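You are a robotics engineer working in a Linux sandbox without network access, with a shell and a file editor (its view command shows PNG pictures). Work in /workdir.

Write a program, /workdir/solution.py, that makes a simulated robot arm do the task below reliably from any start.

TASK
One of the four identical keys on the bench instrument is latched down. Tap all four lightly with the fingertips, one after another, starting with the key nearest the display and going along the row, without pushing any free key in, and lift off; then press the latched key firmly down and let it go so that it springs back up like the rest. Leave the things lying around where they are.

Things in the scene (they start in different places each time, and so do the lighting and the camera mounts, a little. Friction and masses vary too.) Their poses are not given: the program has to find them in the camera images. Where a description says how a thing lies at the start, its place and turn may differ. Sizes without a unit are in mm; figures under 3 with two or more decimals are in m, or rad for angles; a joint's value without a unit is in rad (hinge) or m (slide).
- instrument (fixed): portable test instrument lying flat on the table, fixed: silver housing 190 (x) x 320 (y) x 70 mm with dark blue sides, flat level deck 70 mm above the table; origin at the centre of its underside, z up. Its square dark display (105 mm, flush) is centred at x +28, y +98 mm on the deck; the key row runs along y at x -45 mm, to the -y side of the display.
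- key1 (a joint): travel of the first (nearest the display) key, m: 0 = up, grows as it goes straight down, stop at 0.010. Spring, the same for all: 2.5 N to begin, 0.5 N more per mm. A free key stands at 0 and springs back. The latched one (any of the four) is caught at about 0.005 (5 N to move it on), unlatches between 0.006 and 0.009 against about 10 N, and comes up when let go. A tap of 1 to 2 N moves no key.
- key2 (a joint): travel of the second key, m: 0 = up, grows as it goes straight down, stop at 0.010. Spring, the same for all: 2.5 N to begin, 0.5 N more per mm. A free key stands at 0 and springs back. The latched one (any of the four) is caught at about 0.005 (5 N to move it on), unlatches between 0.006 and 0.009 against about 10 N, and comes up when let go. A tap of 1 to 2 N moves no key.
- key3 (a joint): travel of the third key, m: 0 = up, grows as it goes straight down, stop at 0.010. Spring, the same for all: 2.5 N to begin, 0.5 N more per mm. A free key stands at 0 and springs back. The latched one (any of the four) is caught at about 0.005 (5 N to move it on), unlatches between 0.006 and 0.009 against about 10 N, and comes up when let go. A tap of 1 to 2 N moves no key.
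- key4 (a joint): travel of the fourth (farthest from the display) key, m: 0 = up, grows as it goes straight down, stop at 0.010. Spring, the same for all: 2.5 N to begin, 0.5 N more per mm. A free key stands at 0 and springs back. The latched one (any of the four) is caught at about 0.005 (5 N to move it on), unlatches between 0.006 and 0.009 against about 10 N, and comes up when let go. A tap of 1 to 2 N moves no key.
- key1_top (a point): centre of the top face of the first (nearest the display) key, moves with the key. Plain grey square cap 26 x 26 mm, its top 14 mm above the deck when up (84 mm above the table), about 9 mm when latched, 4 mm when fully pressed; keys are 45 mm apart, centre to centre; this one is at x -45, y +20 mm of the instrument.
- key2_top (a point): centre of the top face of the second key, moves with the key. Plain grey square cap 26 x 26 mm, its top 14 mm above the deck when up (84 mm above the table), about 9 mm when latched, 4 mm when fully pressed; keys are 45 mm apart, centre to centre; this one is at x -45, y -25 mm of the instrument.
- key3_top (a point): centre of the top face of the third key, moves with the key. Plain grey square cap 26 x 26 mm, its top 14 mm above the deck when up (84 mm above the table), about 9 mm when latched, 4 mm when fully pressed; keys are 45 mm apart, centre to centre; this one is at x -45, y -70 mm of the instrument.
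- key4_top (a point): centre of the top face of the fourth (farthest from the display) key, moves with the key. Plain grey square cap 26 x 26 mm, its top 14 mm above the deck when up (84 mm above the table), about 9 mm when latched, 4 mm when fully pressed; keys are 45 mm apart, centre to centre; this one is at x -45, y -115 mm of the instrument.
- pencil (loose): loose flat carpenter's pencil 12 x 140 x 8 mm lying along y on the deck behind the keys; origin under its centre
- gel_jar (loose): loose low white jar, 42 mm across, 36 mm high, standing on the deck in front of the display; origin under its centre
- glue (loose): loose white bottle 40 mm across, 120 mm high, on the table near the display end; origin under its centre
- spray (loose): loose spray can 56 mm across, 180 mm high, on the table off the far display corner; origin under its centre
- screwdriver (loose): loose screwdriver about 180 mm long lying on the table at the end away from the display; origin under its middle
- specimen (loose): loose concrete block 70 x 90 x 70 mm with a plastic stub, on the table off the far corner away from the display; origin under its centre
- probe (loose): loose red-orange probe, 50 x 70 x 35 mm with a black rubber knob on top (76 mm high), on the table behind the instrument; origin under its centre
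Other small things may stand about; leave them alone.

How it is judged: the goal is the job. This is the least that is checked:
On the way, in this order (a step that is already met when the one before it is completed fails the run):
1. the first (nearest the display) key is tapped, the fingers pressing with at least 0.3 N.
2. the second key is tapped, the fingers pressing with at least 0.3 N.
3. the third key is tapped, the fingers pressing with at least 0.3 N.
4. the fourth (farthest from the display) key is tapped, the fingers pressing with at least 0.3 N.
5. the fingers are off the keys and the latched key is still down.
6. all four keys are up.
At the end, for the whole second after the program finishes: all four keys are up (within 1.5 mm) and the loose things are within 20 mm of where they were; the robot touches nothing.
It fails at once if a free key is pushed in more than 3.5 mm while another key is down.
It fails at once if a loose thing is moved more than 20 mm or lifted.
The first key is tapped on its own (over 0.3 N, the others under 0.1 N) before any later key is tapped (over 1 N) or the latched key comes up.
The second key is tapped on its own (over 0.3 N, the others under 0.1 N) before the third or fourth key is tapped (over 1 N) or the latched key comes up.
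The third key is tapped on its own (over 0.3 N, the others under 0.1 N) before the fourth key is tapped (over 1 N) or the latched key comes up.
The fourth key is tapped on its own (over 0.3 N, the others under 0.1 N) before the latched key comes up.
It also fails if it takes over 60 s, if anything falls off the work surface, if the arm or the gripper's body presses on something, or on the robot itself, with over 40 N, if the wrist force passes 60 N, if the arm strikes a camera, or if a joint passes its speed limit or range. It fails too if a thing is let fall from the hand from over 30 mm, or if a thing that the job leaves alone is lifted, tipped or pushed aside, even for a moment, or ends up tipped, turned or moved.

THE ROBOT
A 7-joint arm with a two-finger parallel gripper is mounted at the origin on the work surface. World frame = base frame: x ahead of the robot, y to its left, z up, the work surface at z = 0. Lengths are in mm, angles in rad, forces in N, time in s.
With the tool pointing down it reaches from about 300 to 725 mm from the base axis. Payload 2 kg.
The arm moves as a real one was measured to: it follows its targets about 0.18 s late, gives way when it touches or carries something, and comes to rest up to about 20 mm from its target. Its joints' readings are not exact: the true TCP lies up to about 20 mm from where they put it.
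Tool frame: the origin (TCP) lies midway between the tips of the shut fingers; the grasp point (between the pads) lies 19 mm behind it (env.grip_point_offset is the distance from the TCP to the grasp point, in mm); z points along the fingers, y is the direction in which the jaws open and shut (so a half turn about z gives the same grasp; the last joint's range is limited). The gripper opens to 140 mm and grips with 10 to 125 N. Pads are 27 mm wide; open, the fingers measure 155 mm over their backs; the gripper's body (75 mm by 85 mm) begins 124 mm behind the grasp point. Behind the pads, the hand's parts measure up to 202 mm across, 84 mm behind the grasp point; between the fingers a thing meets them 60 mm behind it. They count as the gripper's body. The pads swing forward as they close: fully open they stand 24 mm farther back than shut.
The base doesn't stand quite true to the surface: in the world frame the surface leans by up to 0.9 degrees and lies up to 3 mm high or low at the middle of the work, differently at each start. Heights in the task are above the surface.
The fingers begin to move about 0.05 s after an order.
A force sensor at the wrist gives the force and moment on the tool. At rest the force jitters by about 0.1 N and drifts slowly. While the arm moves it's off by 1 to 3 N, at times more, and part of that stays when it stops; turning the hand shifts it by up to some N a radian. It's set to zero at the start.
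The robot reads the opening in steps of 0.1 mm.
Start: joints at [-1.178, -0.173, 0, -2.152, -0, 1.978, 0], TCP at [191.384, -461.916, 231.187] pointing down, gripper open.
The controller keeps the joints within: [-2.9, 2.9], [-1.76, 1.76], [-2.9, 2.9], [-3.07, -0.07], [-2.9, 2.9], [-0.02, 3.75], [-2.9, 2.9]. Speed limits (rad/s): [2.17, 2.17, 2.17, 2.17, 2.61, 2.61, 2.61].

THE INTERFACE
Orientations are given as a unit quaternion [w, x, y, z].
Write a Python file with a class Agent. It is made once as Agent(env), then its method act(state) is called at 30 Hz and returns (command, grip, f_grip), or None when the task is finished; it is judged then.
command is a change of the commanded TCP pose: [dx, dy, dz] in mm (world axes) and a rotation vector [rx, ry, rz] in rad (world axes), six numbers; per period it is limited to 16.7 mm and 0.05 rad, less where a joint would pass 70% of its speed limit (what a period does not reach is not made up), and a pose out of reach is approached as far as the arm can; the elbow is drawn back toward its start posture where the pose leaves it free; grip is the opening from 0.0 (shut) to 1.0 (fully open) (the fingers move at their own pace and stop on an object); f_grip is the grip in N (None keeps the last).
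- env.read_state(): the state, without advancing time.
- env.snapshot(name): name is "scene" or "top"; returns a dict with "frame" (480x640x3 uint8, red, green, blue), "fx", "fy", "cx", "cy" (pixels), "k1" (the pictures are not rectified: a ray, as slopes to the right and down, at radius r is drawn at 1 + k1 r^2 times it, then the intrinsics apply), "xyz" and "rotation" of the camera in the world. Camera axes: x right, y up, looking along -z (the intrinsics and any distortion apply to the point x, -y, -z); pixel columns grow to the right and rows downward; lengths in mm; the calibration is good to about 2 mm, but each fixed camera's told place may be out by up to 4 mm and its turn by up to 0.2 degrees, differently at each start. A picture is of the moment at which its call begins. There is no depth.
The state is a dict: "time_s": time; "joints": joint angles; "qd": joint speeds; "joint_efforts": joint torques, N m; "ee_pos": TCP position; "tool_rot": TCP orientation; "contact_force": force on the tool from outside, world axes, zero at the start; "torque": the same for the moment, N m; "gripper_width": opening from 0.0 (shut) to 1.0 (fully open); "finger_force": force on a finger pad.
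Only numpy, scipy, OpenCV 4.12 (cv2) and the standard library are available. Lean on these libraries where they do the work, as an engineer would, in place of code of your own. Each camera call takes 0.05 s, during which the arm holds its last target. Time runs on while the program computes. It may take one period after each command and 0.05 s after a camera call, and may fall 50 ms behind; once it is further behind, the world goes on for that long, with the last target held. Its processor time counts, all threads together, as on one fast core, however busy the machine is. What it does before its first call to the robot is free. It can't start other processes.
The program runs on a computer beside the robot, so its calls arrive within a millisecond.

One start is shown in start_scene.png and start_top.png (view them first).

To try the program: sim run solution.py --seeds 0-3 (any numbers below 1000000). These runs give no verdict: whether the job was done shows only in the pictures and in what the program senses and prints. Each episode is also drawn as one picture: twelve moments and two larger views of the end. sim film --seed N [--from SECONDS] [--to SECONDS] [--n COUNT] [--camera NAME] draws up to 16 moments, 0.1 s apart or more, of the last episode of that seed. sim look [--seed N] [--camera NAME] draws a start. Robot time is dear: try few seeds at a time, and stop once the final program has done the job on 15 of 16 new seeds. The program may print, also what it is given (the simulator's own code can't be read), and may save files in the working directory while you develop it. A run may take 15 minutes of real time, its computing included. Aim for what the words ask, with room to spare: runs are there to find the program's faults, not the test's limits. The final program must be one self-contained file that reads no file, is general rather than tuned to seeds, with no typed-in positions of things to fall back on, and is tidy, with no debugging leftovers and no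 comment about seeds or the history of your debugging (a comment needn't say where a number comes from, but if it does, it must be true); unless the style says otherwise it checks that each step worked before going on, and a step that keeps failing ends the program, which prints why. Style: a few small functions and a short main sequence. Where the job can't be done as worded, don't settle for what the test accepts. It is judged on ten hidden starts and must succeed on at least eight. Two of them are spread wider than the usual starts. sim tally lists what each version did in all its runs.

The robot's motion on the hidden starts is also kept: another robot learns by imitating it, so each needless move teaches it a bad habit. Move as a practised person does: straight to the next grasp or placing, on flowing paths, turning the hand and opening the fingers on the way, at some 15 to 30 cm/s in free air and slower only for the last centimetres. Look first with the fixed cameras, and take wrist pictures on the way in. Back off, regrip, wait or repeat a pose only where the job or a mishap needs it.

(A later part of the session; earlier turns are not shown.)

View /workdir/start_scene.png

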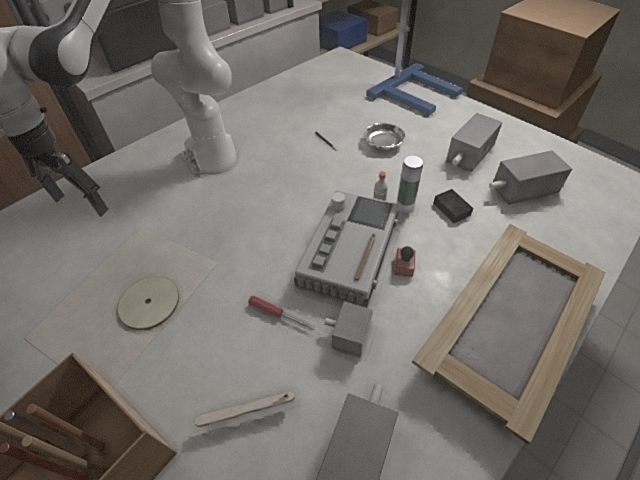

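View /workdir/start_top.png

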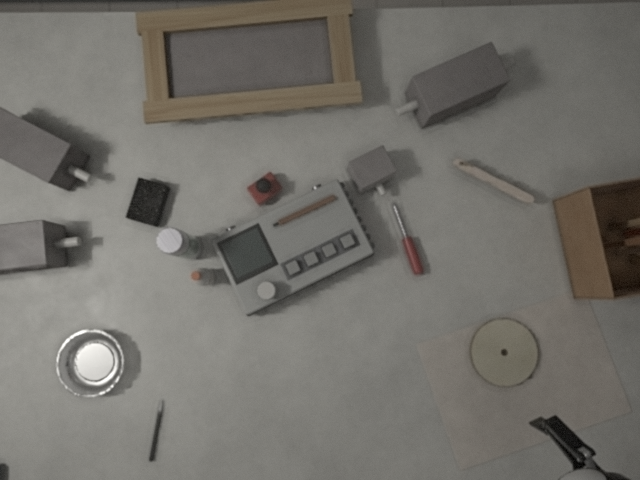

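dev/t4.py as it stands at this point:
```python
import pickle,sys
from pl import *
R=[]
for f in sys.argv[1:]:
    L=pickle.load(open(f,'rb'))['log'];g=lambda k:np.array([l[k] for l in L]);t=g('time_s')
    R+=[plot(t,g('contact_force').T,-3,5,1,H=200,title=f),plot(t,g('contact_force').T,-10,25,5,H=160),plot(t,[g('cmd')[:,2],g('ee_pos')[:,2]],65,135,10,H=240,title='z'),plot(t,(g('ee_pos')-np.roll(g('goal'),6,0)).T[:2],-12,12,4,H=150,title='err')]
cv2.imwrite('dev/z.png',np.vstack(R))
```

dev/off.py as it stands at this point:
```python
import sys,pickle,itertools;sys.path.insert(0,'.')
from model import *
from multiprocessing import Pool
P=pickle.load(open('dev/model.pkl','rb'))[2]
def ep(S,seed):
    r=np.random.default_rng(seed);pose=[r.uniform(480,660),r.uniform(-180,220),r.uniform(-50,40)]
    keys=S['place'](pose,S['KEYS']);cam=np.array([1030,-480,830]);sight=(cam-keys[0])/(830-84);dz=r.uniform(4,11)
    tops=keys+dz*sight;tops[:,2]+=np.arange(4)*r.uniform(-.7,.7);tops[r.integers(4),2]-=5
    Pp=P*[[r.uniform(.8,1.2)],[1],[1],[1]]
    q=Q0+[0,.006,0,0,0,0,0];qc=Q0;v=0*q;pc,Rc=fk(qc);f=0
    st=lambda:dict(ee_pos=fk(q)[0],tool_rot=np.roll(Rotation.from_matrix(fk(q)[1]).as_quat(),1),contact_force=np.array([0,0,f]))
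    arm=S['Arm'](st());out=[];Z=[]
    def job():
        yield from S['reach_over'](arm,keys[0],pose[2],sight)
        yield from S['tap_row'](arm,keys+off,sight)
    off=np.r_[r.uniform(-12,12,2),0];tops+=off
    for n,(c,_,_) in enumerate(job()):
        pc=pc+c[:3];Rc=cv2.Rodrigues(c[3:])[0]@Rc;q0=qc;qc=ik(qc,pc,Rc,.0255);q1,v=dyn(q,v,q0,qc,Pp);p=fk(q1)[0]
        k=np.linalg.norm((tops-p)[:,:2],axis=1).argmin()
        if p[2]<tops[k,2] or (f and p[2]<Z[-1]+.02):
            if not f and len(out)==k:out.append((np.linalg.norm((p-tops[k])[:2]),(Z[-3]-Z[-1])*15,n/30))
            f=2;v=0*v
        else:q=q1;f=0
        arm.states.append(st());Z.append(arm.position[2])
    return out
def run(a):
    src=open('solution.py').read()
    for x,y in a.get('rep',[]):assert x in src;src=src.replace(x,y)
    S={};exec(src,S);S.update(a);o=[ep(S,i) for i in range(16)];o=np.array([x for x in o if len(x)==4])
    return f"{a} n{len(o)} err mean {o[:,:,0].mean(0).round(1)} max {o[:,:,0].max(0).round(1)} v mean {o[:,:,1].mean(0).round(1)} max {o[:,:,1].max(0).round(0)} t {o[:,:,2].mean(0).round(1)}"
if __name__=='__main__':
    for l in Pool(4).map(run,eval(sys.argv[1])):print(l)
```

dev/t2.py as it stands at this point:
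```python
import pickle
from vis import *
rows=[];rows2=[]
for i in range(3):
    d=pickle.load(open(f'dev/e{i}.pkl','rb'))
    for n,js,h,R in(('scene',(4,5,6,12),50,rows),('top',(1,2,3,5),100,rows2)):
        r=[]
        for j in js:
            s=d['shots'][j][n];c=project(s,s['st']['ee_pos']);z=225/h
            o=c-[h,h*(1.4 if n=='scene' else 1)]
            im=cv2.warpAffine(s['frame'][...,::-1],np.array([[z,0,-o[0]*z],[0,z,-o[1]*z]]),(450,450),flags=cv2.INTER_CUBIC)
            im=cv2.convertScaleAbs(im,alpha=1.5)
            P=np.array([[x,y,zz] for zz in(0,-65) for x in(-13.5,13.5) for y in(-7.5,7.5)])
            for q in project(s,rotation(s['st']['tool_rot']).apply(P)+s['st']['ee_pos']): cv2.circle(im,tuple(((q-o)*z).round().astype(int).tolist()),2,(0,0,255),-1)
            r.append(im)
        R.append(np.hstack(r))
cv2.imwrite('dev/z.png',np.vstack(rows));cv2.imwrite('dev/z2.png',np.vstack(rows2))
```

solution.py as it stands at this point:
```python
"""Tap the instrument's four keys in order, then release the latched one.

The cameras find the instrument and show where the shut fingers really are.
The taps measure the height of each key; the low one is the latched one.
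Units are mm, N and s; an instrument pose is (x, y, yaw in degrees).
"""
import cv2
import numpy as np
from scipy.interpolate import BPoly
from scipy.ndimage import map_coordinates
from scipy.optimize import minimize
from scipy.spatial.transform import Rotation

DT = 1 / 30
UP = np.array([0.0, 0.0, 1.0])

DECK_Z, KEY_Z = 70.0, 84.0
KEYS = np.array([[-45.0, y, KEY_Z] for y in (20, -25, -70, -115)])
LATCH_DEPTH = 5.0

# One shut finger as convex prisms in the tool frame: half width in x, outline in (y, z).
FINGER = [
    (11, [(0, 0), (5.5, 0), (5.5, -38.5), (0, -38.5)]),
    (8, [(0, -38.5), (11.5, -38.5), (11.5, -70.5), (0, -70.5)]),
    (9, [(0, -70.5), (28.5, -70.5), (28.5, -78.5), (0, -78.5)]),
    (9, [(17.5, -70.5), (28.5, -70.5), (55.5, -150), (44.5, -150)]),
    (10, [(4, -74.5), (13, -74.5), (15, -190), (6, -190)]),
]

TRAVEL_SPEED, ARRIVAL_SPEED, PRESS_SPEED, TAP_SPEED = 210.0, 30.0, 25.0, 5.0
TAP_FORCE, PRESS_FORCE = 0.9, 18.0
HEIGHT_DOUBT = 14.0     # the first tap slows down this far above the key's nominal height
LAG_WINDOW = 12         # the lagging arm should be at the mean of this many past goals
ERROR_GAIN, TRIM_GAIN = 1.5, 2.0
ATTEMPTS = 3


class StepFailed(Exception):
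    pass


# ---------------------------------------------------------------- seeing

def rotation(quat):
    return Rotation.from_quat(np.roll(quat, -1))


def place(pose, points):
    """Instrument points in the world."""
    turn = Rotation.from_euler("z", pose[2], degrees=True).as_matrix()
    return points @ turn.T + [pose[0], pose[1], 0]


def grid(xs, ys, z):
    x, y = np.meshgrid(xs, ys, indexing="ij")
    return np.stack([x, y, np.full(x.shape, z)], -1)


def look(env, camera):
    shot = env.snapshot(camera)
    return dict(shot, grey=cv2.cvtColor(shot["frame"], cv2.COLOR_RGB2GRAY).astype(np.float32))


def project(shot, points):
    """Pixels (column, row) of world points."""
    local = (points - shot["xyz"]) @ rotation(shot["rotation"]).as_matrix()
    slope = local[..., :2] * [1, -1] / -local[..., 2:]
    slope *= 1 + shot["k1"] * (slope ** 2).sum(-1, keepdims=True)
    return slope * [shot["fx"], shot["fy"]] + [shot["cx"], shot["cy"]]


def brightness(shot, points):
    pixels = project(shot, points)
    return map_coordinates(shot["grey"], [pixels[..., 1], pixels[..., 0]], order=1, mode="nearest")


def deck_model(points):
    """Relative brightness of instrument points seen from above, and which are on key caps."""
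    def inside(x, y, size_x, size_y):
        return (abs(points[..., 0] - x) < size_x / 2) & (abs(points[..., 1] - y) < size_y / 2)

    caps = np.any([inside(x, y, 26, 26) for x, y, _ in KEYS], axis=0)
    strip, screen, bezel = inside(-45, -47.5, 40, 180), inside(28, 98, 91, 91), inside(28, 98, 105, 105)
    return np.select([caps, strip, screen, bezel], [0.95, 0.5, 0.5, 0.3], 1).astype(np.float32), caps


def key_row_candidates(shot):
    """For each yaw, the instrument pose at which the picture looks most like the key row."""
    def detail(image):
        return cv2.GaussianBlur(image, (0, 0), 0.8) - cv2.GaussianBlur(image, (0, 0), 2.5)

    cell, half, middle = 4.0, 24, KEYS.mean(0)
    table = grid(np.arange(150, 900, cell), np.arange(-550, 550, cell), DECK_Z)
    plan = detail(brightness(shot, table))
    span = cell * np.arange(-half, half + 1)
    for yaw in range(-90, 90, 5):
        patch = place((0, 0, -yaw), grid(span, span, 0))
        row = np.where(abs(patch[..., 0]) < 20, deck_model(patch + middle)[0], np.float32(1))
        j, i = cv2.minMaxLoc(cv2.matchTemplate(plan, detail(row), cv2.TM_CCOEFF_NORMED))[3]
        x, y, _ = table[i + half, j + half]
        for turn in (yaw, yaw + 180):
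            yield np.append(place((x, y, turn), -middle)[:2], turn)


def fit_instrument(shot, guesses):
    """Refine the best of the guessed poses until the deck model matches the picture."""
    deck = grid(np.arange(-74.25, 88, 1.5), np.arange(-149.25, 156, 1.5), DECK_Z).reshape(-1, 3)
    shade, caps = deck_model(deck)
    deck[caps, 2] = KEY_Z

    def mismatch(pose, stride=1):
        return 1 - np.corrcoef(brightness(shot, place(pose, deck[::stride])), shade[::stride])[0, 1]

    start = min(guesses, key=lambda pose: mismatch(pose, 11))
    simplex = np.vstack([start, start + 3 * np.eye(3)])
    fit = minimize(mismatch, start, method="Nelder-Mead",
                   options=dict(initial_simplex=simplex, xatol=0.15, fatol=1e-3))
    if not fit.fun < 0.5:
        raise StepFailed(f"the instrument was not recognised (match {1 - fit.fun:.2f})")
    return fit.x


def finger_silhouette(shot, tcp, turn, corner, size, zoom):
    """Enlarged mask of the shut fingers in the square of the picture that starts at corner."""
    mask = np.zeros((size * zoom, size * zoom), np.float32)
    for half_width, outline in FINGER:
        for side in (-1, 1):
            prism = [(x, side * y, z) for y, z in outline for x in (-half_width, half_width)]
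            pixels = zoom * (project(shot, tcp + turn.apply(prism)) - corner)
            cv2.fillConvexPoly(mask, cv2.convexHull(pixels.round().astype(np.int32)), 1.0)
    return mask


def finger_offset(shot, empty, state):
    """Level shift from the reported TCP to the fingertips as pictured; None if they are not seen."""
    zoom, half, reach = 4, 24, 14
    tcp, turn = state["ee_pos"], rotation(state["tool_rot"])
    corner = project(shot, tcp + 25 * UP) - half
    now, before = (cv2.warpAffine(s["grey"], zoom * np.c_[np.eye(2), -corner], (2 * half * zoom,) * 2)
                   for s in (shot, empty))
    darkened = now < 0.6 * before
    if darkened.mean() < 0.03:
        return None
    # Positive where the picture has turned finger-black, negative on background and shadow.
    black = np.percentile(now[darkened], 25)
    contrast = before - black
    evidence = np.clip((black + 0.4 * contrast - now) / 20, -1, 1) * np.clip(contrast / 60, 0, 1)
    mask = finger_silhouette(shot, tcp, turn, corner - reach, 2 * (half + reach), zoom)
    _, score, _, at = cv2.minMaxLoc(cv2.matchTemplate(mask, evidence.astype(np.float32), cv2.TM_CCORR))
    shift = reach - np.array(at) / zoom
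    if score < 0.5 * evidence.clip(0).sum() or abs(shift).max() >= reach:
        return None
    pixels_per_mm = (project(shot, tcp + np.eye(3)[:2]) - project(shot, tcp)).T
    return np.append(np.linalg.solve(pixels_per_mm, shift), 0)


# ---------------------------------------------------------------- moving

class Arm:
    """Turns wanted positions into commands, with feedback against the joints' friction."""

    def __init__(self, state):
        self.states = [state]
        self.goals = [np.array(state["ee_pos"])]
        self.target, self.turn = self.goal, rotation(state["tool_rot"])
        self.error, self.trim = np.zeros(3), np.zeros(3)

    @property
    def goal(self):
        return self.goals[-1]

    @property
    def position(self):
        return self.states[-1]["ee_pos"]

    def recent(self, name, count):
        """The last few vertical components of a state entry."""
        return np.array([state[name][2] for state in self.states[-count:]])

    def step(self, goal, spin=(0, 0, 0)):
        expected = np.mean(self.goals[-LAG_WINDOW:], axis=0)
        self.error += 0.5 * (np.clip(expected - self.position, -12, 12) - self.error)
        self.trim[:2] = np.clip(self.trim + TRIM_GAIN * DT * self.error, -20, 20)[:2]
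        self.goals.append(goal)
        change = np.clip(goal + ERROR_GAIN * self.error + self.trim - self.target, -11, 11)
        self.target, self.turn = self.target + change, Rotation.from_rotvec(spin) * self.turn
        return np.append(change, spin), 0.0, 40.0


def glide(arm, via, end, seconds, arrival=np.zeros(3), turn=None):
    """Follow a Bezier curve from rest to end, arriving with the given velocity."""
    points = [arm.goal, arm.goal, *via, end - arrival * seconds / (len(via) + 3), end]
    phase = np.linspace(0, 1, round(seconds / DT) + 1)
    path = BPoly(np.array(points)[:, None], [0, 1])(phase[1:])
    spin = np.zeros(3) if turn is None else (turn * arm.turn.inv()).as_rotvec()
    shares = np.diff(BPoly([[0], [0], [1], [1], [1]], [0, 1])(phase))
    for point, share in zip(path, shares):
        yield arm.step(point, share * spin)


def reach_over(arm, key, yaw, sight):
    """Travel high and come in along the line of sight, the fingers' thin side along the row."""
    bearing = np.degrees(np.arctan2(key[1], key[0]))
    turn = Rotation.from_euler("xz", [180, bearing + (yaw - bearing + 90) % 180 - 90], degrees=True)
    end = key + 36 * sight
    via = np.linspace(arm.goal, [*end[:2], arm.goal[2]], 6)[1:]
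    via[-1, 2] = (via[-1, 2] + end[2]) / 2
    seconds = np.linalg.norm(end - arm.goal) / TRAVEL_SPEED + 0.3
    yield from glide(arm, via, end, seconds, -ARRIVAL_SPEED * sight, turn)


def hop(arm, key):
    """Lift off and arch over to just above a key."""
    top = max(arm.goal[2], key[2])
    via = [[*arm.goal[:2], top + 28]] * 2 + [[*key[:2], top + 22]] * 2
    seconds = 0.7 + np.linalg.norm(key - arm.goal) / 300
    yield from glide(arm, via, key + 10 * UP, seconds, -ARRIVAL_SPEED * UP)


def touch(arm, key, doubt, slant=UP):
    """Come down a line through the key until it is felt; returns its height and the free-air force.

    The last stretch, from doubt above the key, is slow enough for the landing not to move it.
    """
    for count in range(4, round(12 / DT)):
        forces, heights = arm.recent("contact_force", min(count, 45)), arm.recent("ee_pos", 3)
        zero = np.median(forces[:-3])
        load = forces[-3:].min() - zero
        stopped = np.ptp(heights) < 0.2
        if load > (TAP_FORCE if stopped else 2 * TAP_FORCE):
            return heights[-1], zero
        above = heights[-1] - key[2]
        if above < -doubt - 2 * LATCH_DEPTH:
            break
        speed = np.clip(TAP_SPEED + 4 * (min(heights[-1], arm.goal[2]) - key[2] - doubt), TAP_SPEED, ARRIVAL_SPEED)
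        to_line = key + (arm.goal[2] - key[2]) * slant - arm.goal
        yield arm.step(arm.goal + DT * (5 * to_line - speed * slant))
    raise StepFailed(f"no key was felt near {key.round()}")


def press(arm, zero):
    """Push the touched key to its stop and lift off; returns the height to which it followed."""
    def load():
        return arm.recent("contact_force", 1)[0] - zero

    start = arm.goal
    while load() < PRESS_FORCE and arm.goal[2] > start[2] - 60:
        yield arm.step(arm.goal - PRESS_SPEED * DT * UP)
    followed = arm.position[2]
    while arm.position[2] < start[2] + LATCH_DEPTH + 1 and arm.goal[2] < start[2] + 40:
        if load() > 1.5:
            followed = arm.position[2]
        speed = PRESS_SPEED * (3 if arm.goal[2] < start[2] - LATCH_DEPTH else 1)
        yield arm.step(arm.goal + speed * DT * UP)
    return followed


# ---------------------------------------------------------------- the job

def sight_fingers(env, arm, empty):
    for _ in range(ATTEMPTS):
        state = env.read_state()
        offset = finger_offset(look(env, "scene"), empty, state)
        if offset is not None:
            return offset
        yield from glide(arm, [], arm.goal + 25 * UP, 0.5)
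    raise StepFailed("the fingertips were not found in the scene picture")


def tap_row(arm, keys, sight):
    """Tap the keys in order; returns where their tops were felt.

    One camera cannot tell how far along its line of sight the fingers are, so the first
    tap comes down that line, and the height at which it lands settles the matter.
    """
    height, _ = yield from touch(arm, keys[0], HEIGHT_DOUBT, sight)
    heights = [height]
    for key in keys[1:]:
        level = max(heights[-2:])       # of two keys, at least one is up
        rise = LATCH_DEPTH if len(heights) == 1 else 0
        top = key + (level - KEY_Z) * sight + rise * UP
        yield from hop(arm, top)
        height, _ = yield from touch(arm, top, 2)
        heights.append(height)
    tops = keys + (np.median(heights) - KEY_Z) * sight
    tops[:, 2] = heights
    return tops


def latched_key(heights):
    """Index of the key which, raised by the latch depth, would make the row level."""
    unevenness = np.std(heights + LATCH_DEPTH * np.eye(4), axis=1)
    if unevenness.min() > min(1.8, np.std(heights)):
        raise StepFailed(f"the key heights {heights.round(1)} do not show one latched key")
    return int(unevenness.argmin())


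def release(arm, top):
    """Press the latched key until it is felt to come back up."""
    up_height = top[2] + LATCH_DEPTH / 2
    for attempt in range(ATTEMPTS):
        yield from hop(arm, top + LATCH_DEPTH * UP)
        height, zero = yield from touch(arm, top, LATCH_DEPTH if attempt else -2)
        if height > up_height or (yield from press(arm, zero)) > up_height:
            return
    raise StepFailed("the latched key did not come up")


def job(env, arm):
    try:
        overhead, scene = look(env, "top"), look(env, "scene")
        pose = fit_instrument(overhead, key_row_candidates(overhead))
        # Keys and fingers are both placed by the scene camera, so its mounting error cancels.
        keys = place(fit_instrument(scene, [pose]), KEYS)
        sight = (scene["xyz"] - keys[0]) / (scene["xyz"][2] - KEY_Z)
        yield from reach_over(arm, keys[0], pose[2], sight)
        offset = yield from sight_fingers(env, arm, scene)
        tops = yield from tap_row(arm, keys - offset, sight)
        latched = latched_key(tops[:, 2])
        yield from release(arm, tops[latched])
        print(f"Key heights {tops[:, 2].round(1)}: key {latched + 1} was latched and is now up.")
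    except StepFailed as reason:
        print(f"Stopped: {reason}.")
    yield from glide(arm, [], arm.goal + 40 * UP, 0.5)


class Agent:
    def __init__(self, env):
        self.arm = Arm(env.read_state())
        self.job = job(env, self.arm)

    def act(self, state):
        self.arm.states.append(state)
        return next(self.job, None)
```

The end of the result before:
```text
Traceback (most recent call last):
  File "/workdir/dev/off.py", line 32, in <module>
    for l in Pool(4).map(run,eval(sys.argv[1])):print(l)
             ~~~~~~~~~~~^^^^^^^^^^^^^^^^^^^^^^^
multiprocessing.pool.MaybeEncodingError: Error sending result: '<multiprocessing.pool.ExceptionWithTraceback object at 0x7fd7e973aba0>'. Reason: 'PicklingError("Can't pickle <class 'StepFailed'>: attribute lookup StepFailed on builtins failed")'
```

```bash
cd /workdir; python3 - <<'E'
s=open('solution.py').read()
s=s.replace('for count in range(4, round(12 / DT)):','for _ in range(round(10 / DT)):').replace('min(count, 45)','60').replace('np.median(forces[:-3])','np.median(forces)')
open('solution.py','w').write(s)
s=open('dev/off.py').read()
s=s.replace("        yield from S['tap_row'](arm,keys+off,sight)","        try: yield from S['tap_row'](arm,keys+off,sight)\n        except S['StepFailed']: out.clear()")
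open('dev/off.py','w').write(s)
E
OMP_NUM_THREADS=1 python3 dev/off.py "[dict(ERROR_GAIN=p,TRIM_GAIN=i) for p in(0,1,2,3) for i in(0,1,3)]"
```

```text
{'ERROR_GAIN': 0, 'TRIM_GAIN': 0} n15 err mean [6.8 8.5 6.9 6.6] max [15.8 12.  10.7 11.4] v mean [5.4 4.3 4.2 4.2] max [7. 5. 5. 5.] t [ 6.9 12.1 16.  20.2]
{'ERROR_GAIN': 0, 'TRIM_GAIN': 1} n16 err mean [6.6 3.  3.3 4.1] max [14.5  8.8 11.1  9.6] v mean [8.1 5.7 7.8 8.3] max [28. 10. 23. 22.] t [ 5.4  9.7 12.9 16. ]
{'ERROR_GAIN': 0, 'TRIM_GAIN': 3} n16 err mean [5.4 4.8 5.6 5.7] max [ 9.  14.9 14.  14.9] v mean [19.  14.6 16.4 16.6] max [36. 23. 28. 43.] t [ 5.9  9.2 11.6 13.8]
{'ERROR_GAIN': 1, 'TRIM_GAIN': 0} n16 err mean [3.1 4.3 2.1 2.4] max [7.2 6.2 6.  5.7] v mean [7.4 7.1 6.6 7. ] max [11. 10. 12. 10.] t [ 6.5 10.1 12.8 15.7]
{'ERROR_GAIN': 1, 'TRIM_GAIN': 1} n16 err mean [2.9 3.6 2.1 2.5] max [8.1 6.3 5.5 6.1] v mean [7.7 7.8 7.  8.9] max [12. 11. 16. 30.] t [ 6.2 10.  13.  15.8]
{'ERROR_GAIN': 1, 'TRIM_GAIN': 3} n16 err mean [3.  2.6 3.  3. ] max [5.1 9.  7.  7.5] v mean [13.5 12.7 24.8 29.2] max [29. 67. 67. 72.] t [ 6.3  9.5 11.4 13.6]
{'ERROR_GAIN': 2, 'TRIM_GAIN': 0} n16 err mean [2.6 4.2 3.  4.1] max [ 7.7  8.4  8.3 10.2] v mean [ 9.2 27.1 41.5 62.1] max [ 20. 122. 121. 118.] t [ 6.6  9.7 12.  14.1]
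{'ERROR_GAIN': 2, 'TRIM_GAIN': 1} n16 err mean [2.2 3.7 2.9 4.3] max [ 6.6 11.4  8.5 10. ] v mean [ 9.9 32.1 49.3 43.1] max [ 20. 116. 115. 119.] t [ 6.4  9.4 11.8 14.2]
{'ERROR_GAIN': 2, 'TRIM_GAIN': 3} n16 err mean [2.9 3.  2.9 3.5] max [ 8.4 11.4  6.3  7.7] v mean [14.9 34.2 49.2 40.8] max [ 47.  89. 108. 105.] t [ 6.4  9.3 11.4 14. ]
{'ERROR_GAIN': 3, 'TRIM_GAIN': 0} n16 err mean [4.9 5.  7.6 8.7] max [11.8 12.  18.2 28.6] v mean [29.5 43.4 73.9 81.5] max [ 64. 152. 139. 188.] t [ 5.9  9.1 10.9 13.2]
{'ERROR_GAIN': 3, 'TRIM_GAIN': 1} n15 err mean [ 4.1  7.6  9.7 11.6] max [10.5 20.4 27.4 22.7] v mean [ 33.8  55.5  77.6 104.1] max [ 61. 164. 150. 194.] t [ 6.   9.1 10.9 13. ]
{'ERROR_GAIN': 3, 'TRIM_GAIN': 3} n15 err mean [ 4.5  5.7 11.1  7. ] max [12.1 20.5 36.3 21.1] v mean [34.6 41.4 65.5 66.2] max [ 54. 119. 161. 132.] t [ 5.9  9.2 10.9 13.5]
```

```bash
cd /workdir; sed -i 's/self.error += 0.5 \* (np.clip(expected - self.position, -12, 12) - self.error)/self.error = np.clip(expected - self.position, -12, 12)/' solution.py; OMP_NUM_THREADS=1 python3 dev/off.py "[dict(ERROR_GAIN=p,TRIM_GAIN=i,LAG_WINDOW=w) for p in(1,1.5,2) for i in(0,.7) for w in(9,12,16)]"
```

```text
{'ERROR_GAIN': 1, 'TRIM_GAIN': 0, 'LAG_WINDOW': 9} n16 err mean [3.1 4.3 1.9 2.6] max [7.8 5.9 5.5 4.9] v mean [6.3 7.  6.3 6.4] max [11.  9.  8.  8.] t [ 6.4 10.  12.9 15.9]
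{'ERROR_GAIN': 1, 'TRIM_GAIN': 0, 'LAG_WINDOW': 12} n16 err mean [3.1 4.  1.8 2.8] max [7.9 5.4 5.  7.3] v mean [7.1 6.4 7.  6.6] max [11.  7.  8. 10.] t [ 6.5 10.2 13.1 16.2]
{'ERROR_GAIN': 1, 'TRIM_GAIN': 0, 'LAG_WINDOW': 16} n16 err mean [3.  4.6 3.1 3.6] max [7.9 6.3 6.  6.4] v mean [7.7 6.3 6.  6.3] max [11.  9.  7. 11.] t [ 6.5 10.5 13.3 16.4]
{'ERROR_GAIN': 1, 'TRIM_GAIN': 0.7, 'LAG_WINDOW': 9} n16 err mean [2.9 3.1 2.  2.4] max [6.  5.6 5.5 5.7] v mean [ 7.3  6.2 10.7 12.2] max [12. 10. 59. 76.] t [ 6.   9.9 12.8 15.7]
{'ERROR_GAIN': 1, 'TRIM_GAIN': 0.7, 'LAG_WINDOW': 12} n16 err mean [2.7 3.7 1.8 2.8] max [5.7 7.  4.  6.2] v mean [ 7.6  7.5  6.5 11. ] max [11. 11. 13. 56.] t [ 6.2  9.9 13.1 16. ]
{'ERROR_GAIN': 1, 'TRIM_GAIN': 0.7, 'LAG_WINDOW': 16} n16 err mean [3.5 4.4 2.8 2.7] max [9.  9.1 6.  6.1] v mean [6.3 7.9 6.8 7.1] max [10. 21. 14. 11.] t [ 6.4 10.2 13.  16. ]
{'ERROR_GAIN': 1.5, 'TRIM_GAIN': 0, 'LAG_WINDOW': 9} n16 err mean [2.6 3.6 1.8 2.4] max [10.   6.1  3.6  5.6] v mean [10.1 15.5 15.6 23.7] max [18. 78. 81. 87.] t [ 6.6  9.7 11.9 14. ]
{'ERROR_GAIN': 1.5, 'TRIM_GAIN': 0, 'LAG_WINDOW': 12} n16 err mean [2.9 3.6 1.7 2.2] max [10.   5.8  3.5  6. ] v mean [8.9 7.2 6.3 6.7] max [17. 10. 13. 13.] t [ 6.6  9.9 12.1 14.5]
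{'ERROR_GAIN': 1.5, 'TRIM_GAIN': 0, 'LAG_WINDOW': 16} n16 err mean [3.  3.6 2.6 2.3] max [10.5  4.9  4.5  6.2] v mean [ 8.7  6.  13.6  8. ] max [13. 10. 30. 15.] t [ 6.7 10.  12.4 15.1]
{'ERROR_GAIN': 1.5, 'TRIM_GAIN': 0.7, 'LAG_WINDOW': 9} n16 err mean [3.  3.1 2.3 2.6] max [8.1 6.5 5.1 4.7] v mean [ 8.3 17.2 26.3 23.5] max [16. 78. 85. 94.] t [ 6.3  9.5 11.5 13.7]
{'ERROR_GAIN': 1.5, 'TRIM_GAIN': 0.7, 'LAG_WINDOW': 12} n16 err mean [2.6 3.4 2.2 2.1] max [8.1 5.1 4.1 5.1] v mean [8.8 7.9 7.1 9.8] max [13. 16. 12. 61.] t [ 6.5  9.7 11.9 14.2]
{'ERROR_GAIN': 1.5, 'TRIM_GAIN': 0.7, 'LAG_WINDOW': 16} n16 err mean [2.7 3.8 2.8 1.8] max [8.3 6.1 5.4 4.5] v mean [7.8 7.1 9.7 6.9] max [14. 17. 23. 14.] t [ 6.6  9.9 12.3 14.8]
{'ERROR_GAIN': 2, 'TRIM_GAIN': 0, 'LAG_WINDOW': 9} n16 err mean [2.7 3.5 3.9 3.3] max [ 6.5  6.  13.2  8.7] v mean [11.2 17.4 36.7 34.4] max [ 26.  89. 120.  86.] t [ 6.5  9.7 11.8 14.4]
{'ERROR_GAIN': 2, 'TRIM_GAIN': 0, 'LAG_WINDOW': 12} n16 err mean [2.3 3.7 1.5 1.6] max [8.3 7.  4.4 2.8] v mean [11.9 15.1 21.4 23.8] max [32. 74. 65. 86.] t [ 6.6  9.9 12.1 14.7]
{'ERROR_GAIN': 2, 'TRIM_GAIN': 0, 'LAG_WINDOW': 16} n16 err mean [2.3 3.3 1.5 2.5] max [ 9.6  4.8  3.7 11.6] v mean [ 8.5 12.7 14.3 10.2] max [29. 70. 59. 31.] t [ 6.7 10.  12.4 14.9]
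{'ERROR_GAIN': 2, 'TRIM_GAIN': 0.7, 'LAG_WINDOW': 9} n16 err mean [2.3 2.7 3.2 3.6] max [7.  5.4 7.2 9.3] v mean [ 9.8 18.4 40.  42. ] max [ 29.  85. 100. 104.] t [ 6.3  9.6 11.7 14.2]
{'ERROR_GAIN': 2, 'TRIM_GAIN': 0.7, 'LAG_WINDOW': 12} n16 err mean [2.1 3.8 2.  2.7] max [ 6.2  8.9  5.9 10.6] v mean [10.8 14.  19.8 24.8] max [33. 58. 71. 88.] t [ 6.5  9.6 12.  14.5]
{'ERROR_GAIN': 2, 'TRIM_GAIN': 0.7, 'LAG_WINDOW': 16} n16 err mean [2.5 3.5 1.6 2.6] max [ 8.7  6.3  2.8 11.7] v mean [12.1 12.2 15.3  7.7] max [29. 64. 64. 28.] t [ 6.6  9.8 12.  14.5]
```

```bash
cd /workdir; python3 - <<'E'
s=open('solution.py').read()
def rep(a,b):
    global s
    assert a in s,a
    s=s.replace(a,b)
rep('ERROR_GAIN, TRIM_GAIN = 1.5, 2.0','ERROR_GAIN = 1.1')
rep('        self.error, self.trim = np.zeros(3), np.zeros(3)\n','')
rep('        self.trim[:2] = np.clip(self.trim + TRIM_GAIN * DT * self.error, -20, 20)[:2]\n','')
rep('self.error + self.trim','error');rep('self.error','error')
rep('top + 28]] * 2 + [[*key[:2], top + 22]] * 2','top + 22]] * 2 + [[*key[:2], top + 17]] * 2')
rep('seconds = 0.7 +','seconds = 0.8 +')
rep('    return followed\n','    return followed\n')
a=s.index('def press');b=s.index('# ---------------------------------------------------------------- the job')
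s=s[:a]+'''def press(arm, zero):
    """Push the touched key to its stop and let go; returns the height to which it followed."""
    start = arm.position[2]
    while arm.recent("contact_force", 3).min() - zero < PRESS_FORCE and arm.goal[2] > start - 40:
        yield arm.step(arm.goal - PRESS_SPEED * DT * UP)
    followed = arm.position[2]
    while arm.position[2] < start + LATCH_DEPTH + 1 and arm.goal[2] < start + 30:
        if arm.recent("contact_force", 1)[0] - zero > 1.5:
            followed = arm.position[2]
        speed = PRESS_SPEED * (2 if arm.goal[2] < start - LATCH_DEPTH else 1)
        yield arm.step(arm.goal + speed * DT * UP)
    return followed


'''+s[b:]
rep('0.9, 18.0','0.9, 14.0')
open('solution.py','w').write(s)
E
OMP_NUM_THREADS=1 python3 dev/off.py "[{}]"; mkdir -p dev/old; mv dev/run_* dev/old
(cat solution.py; echo SNAP=True; cat dev/wrap.py) > dev/logged.py; sim run dev/logged.py --seeds 0-3; mv run_* dev/; python3 dev/t4.py dev/run_563* dev/run_638*
cat > dev/t5.py <<'E'
import sys,pickle;sys.path.insert(0,'.')
from solution import *
rows=[]
for f in sys.argv[1:]:
    d=pickle.load(open(f,'rb'));r=[]
    for s in [d['shots'][1]]+d['ts'][:4]+[d['end']]:
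        c=project(s,place(d['poses'][1],KEYS.mean(0)));z=3.5;o=c-45
        im=cv2.convertScaleAbs(cv2.warpAffine(s['frame'][...,::-1],z*np.c_[np.eye(2),-o],(315,315),flags=cv2.INTER_CUBIC),alpha=1.5)
        for q in project(s,place(d['poses'][1],KEYS)):cv2.circle(im,tuple(((q-o)*z).round().astype(int).tolist()),1,(0,0,255),-1)
        r.append(im)
    rows.append(np.hstack(r))
cv2.imwrite('dev/z2.png',np.vstack(rows))
E
python3 dev/t5.py dev/run_*
```

View /workdir/dev/z.png

View /workdir/dev/z2.png

```text
{} n16 err mean [3.  4.2 2.6 3. ] max [8.4 5.5 6.3 6.9] v mean [7.4 6.5 6.7 6.7] max [11.  8.  9. 11.] t [ 6.5 10.3 13.1 15.9]
seed 0: ran (19.59 s, 0.21 s of it while the program computed)
  peaks (forces smoothed over 0.04 s; joint_speed as a share of its limit): {'wrist_N': 16.56, 'joint_speed': 0.18}
  printed:
    pose [ 563. -136.  -46.] offset [-7.5  7.9  0. ]
    press depth 5.2 followed 5.0
    Key heights [93.7 93.4 87.9 92.5]: key 3 was latched and is now up.
    t 4.9 peak 1.96 v 8.6 sink 0.06 dur 0.33 err [ 1.8 -1.4]
    t 8.3 peak 2.28 v 7.1 sink 0.04 dur 0.40 err [-1.3 -1.2]
    t 11.8 peak 2.02 v 6.5 sink 0.00 dur 0.37 err [-1.1 -0.3]
    t 14.2 peak 1.59 v 8.4 sink 0.00 dur 0.33 err [-1.5 -0.8]
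seed 1: ran (20.41 s, 0.19 s of it while the program computed)
  peaks (forces smoothed over 0.04 s; joint_speed as a share of its limit): {'wrist_N': 19.11, 'joint_speed': 0.25}
  printed:
    pose [638. 203.  23.] offset [-6.8 -0.8  0. ]
    press depth 5.8 followed 4.9
    Key heights [87.  92.1 92.  91.9]: key 1 was latched and is now up.
    t 7.5 peak 2.95 v 5.6 sink 0.06 dur 0.27 err [ 0.9 -2. ]
    t 9.7 peak 1.51 v 6.3 sink 0.06 dur 0.37 err [-3.2 -2.2]
    t 12.0 peak 1.64 v -0.1 sink 0.09 dur 0.43 err [-1.8 -1.5]
    t 14.4 peak 1.63 v -0.2 sink 0.08 dur 0.33 err [-1.9 -2.2]
seed 2: ran (20.62 s, 0.17 s of it while the program computed)
  peaks (forces smoothed over 0.04 s; joint_speed as a share of its limit): {'wrist_N': 18.19, 'joint_speed': 0.21}
  printed:
    pose [619. -71. -31.] offset [-3.9  8.3  0. ]
    press depth 5.0 followed 5.4
    Key heights [91.2 85.8 90.2 89.6]: key 2 was latched and is now up.
    t 5.8 peak 2.04 v 0.4 sink 0.11 dur 0.33 err [ 2.6 -2.6]
    t 10.2 peak 1.73 v 5.0 sink 0.07 dur 0.37 err [-1.1 -1.4]
    t 12.7 peak 1.27 v 8.3 sink 0.08 dur 0.37 err [-1.3 -0.8]
    t 15.1 peak 2.53 v 9.6 sink 0.02 dur 0.40 err [-1.3 -1.2]
seed 3: ran (21.38 s, 0.17 s of it while the program computed)
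  peaks (forces smoothed over 0.04 s; joint_speed as a share of its limit): {'wrist_N': 17.78, 'joint_speed': 0.2}
  printed:
    pose [506. -30.  -8.] offset [-3.6  5.2  0. ]
    press depth 5.5 followed 4.7
    Key heights [86.9 86.6 81.3 86. ]: key 3 was latched and is now up.
    t 6.5 peak 2.08 v 6.5 sink 0.04 dur 0.27 err [-0.2  1. ]
    t 10.0 peak 2.54 v 6.1 sink 0.00 dur 0.33 err [-0.8  1.3]
    t 13.4 peak 2.20 v 5.3 sink 0.05 dur 0.33 err [-1.3  1.7]
    t 15.7 peak 2.13 v 6.2 sink 0.06 dur 0.30 err [-2.3  2.3]
seed 0 drawn, picture: /workdir/pics/film_15_0.png
seed 1 drawn, picture: /workdir/pics/film_15_1.png
seed 2 drawn, picture: /workdir/pics/film_15_2.png
seed 3 drawn, picture: /workdir/pics/film_15_3.png
4 run
```

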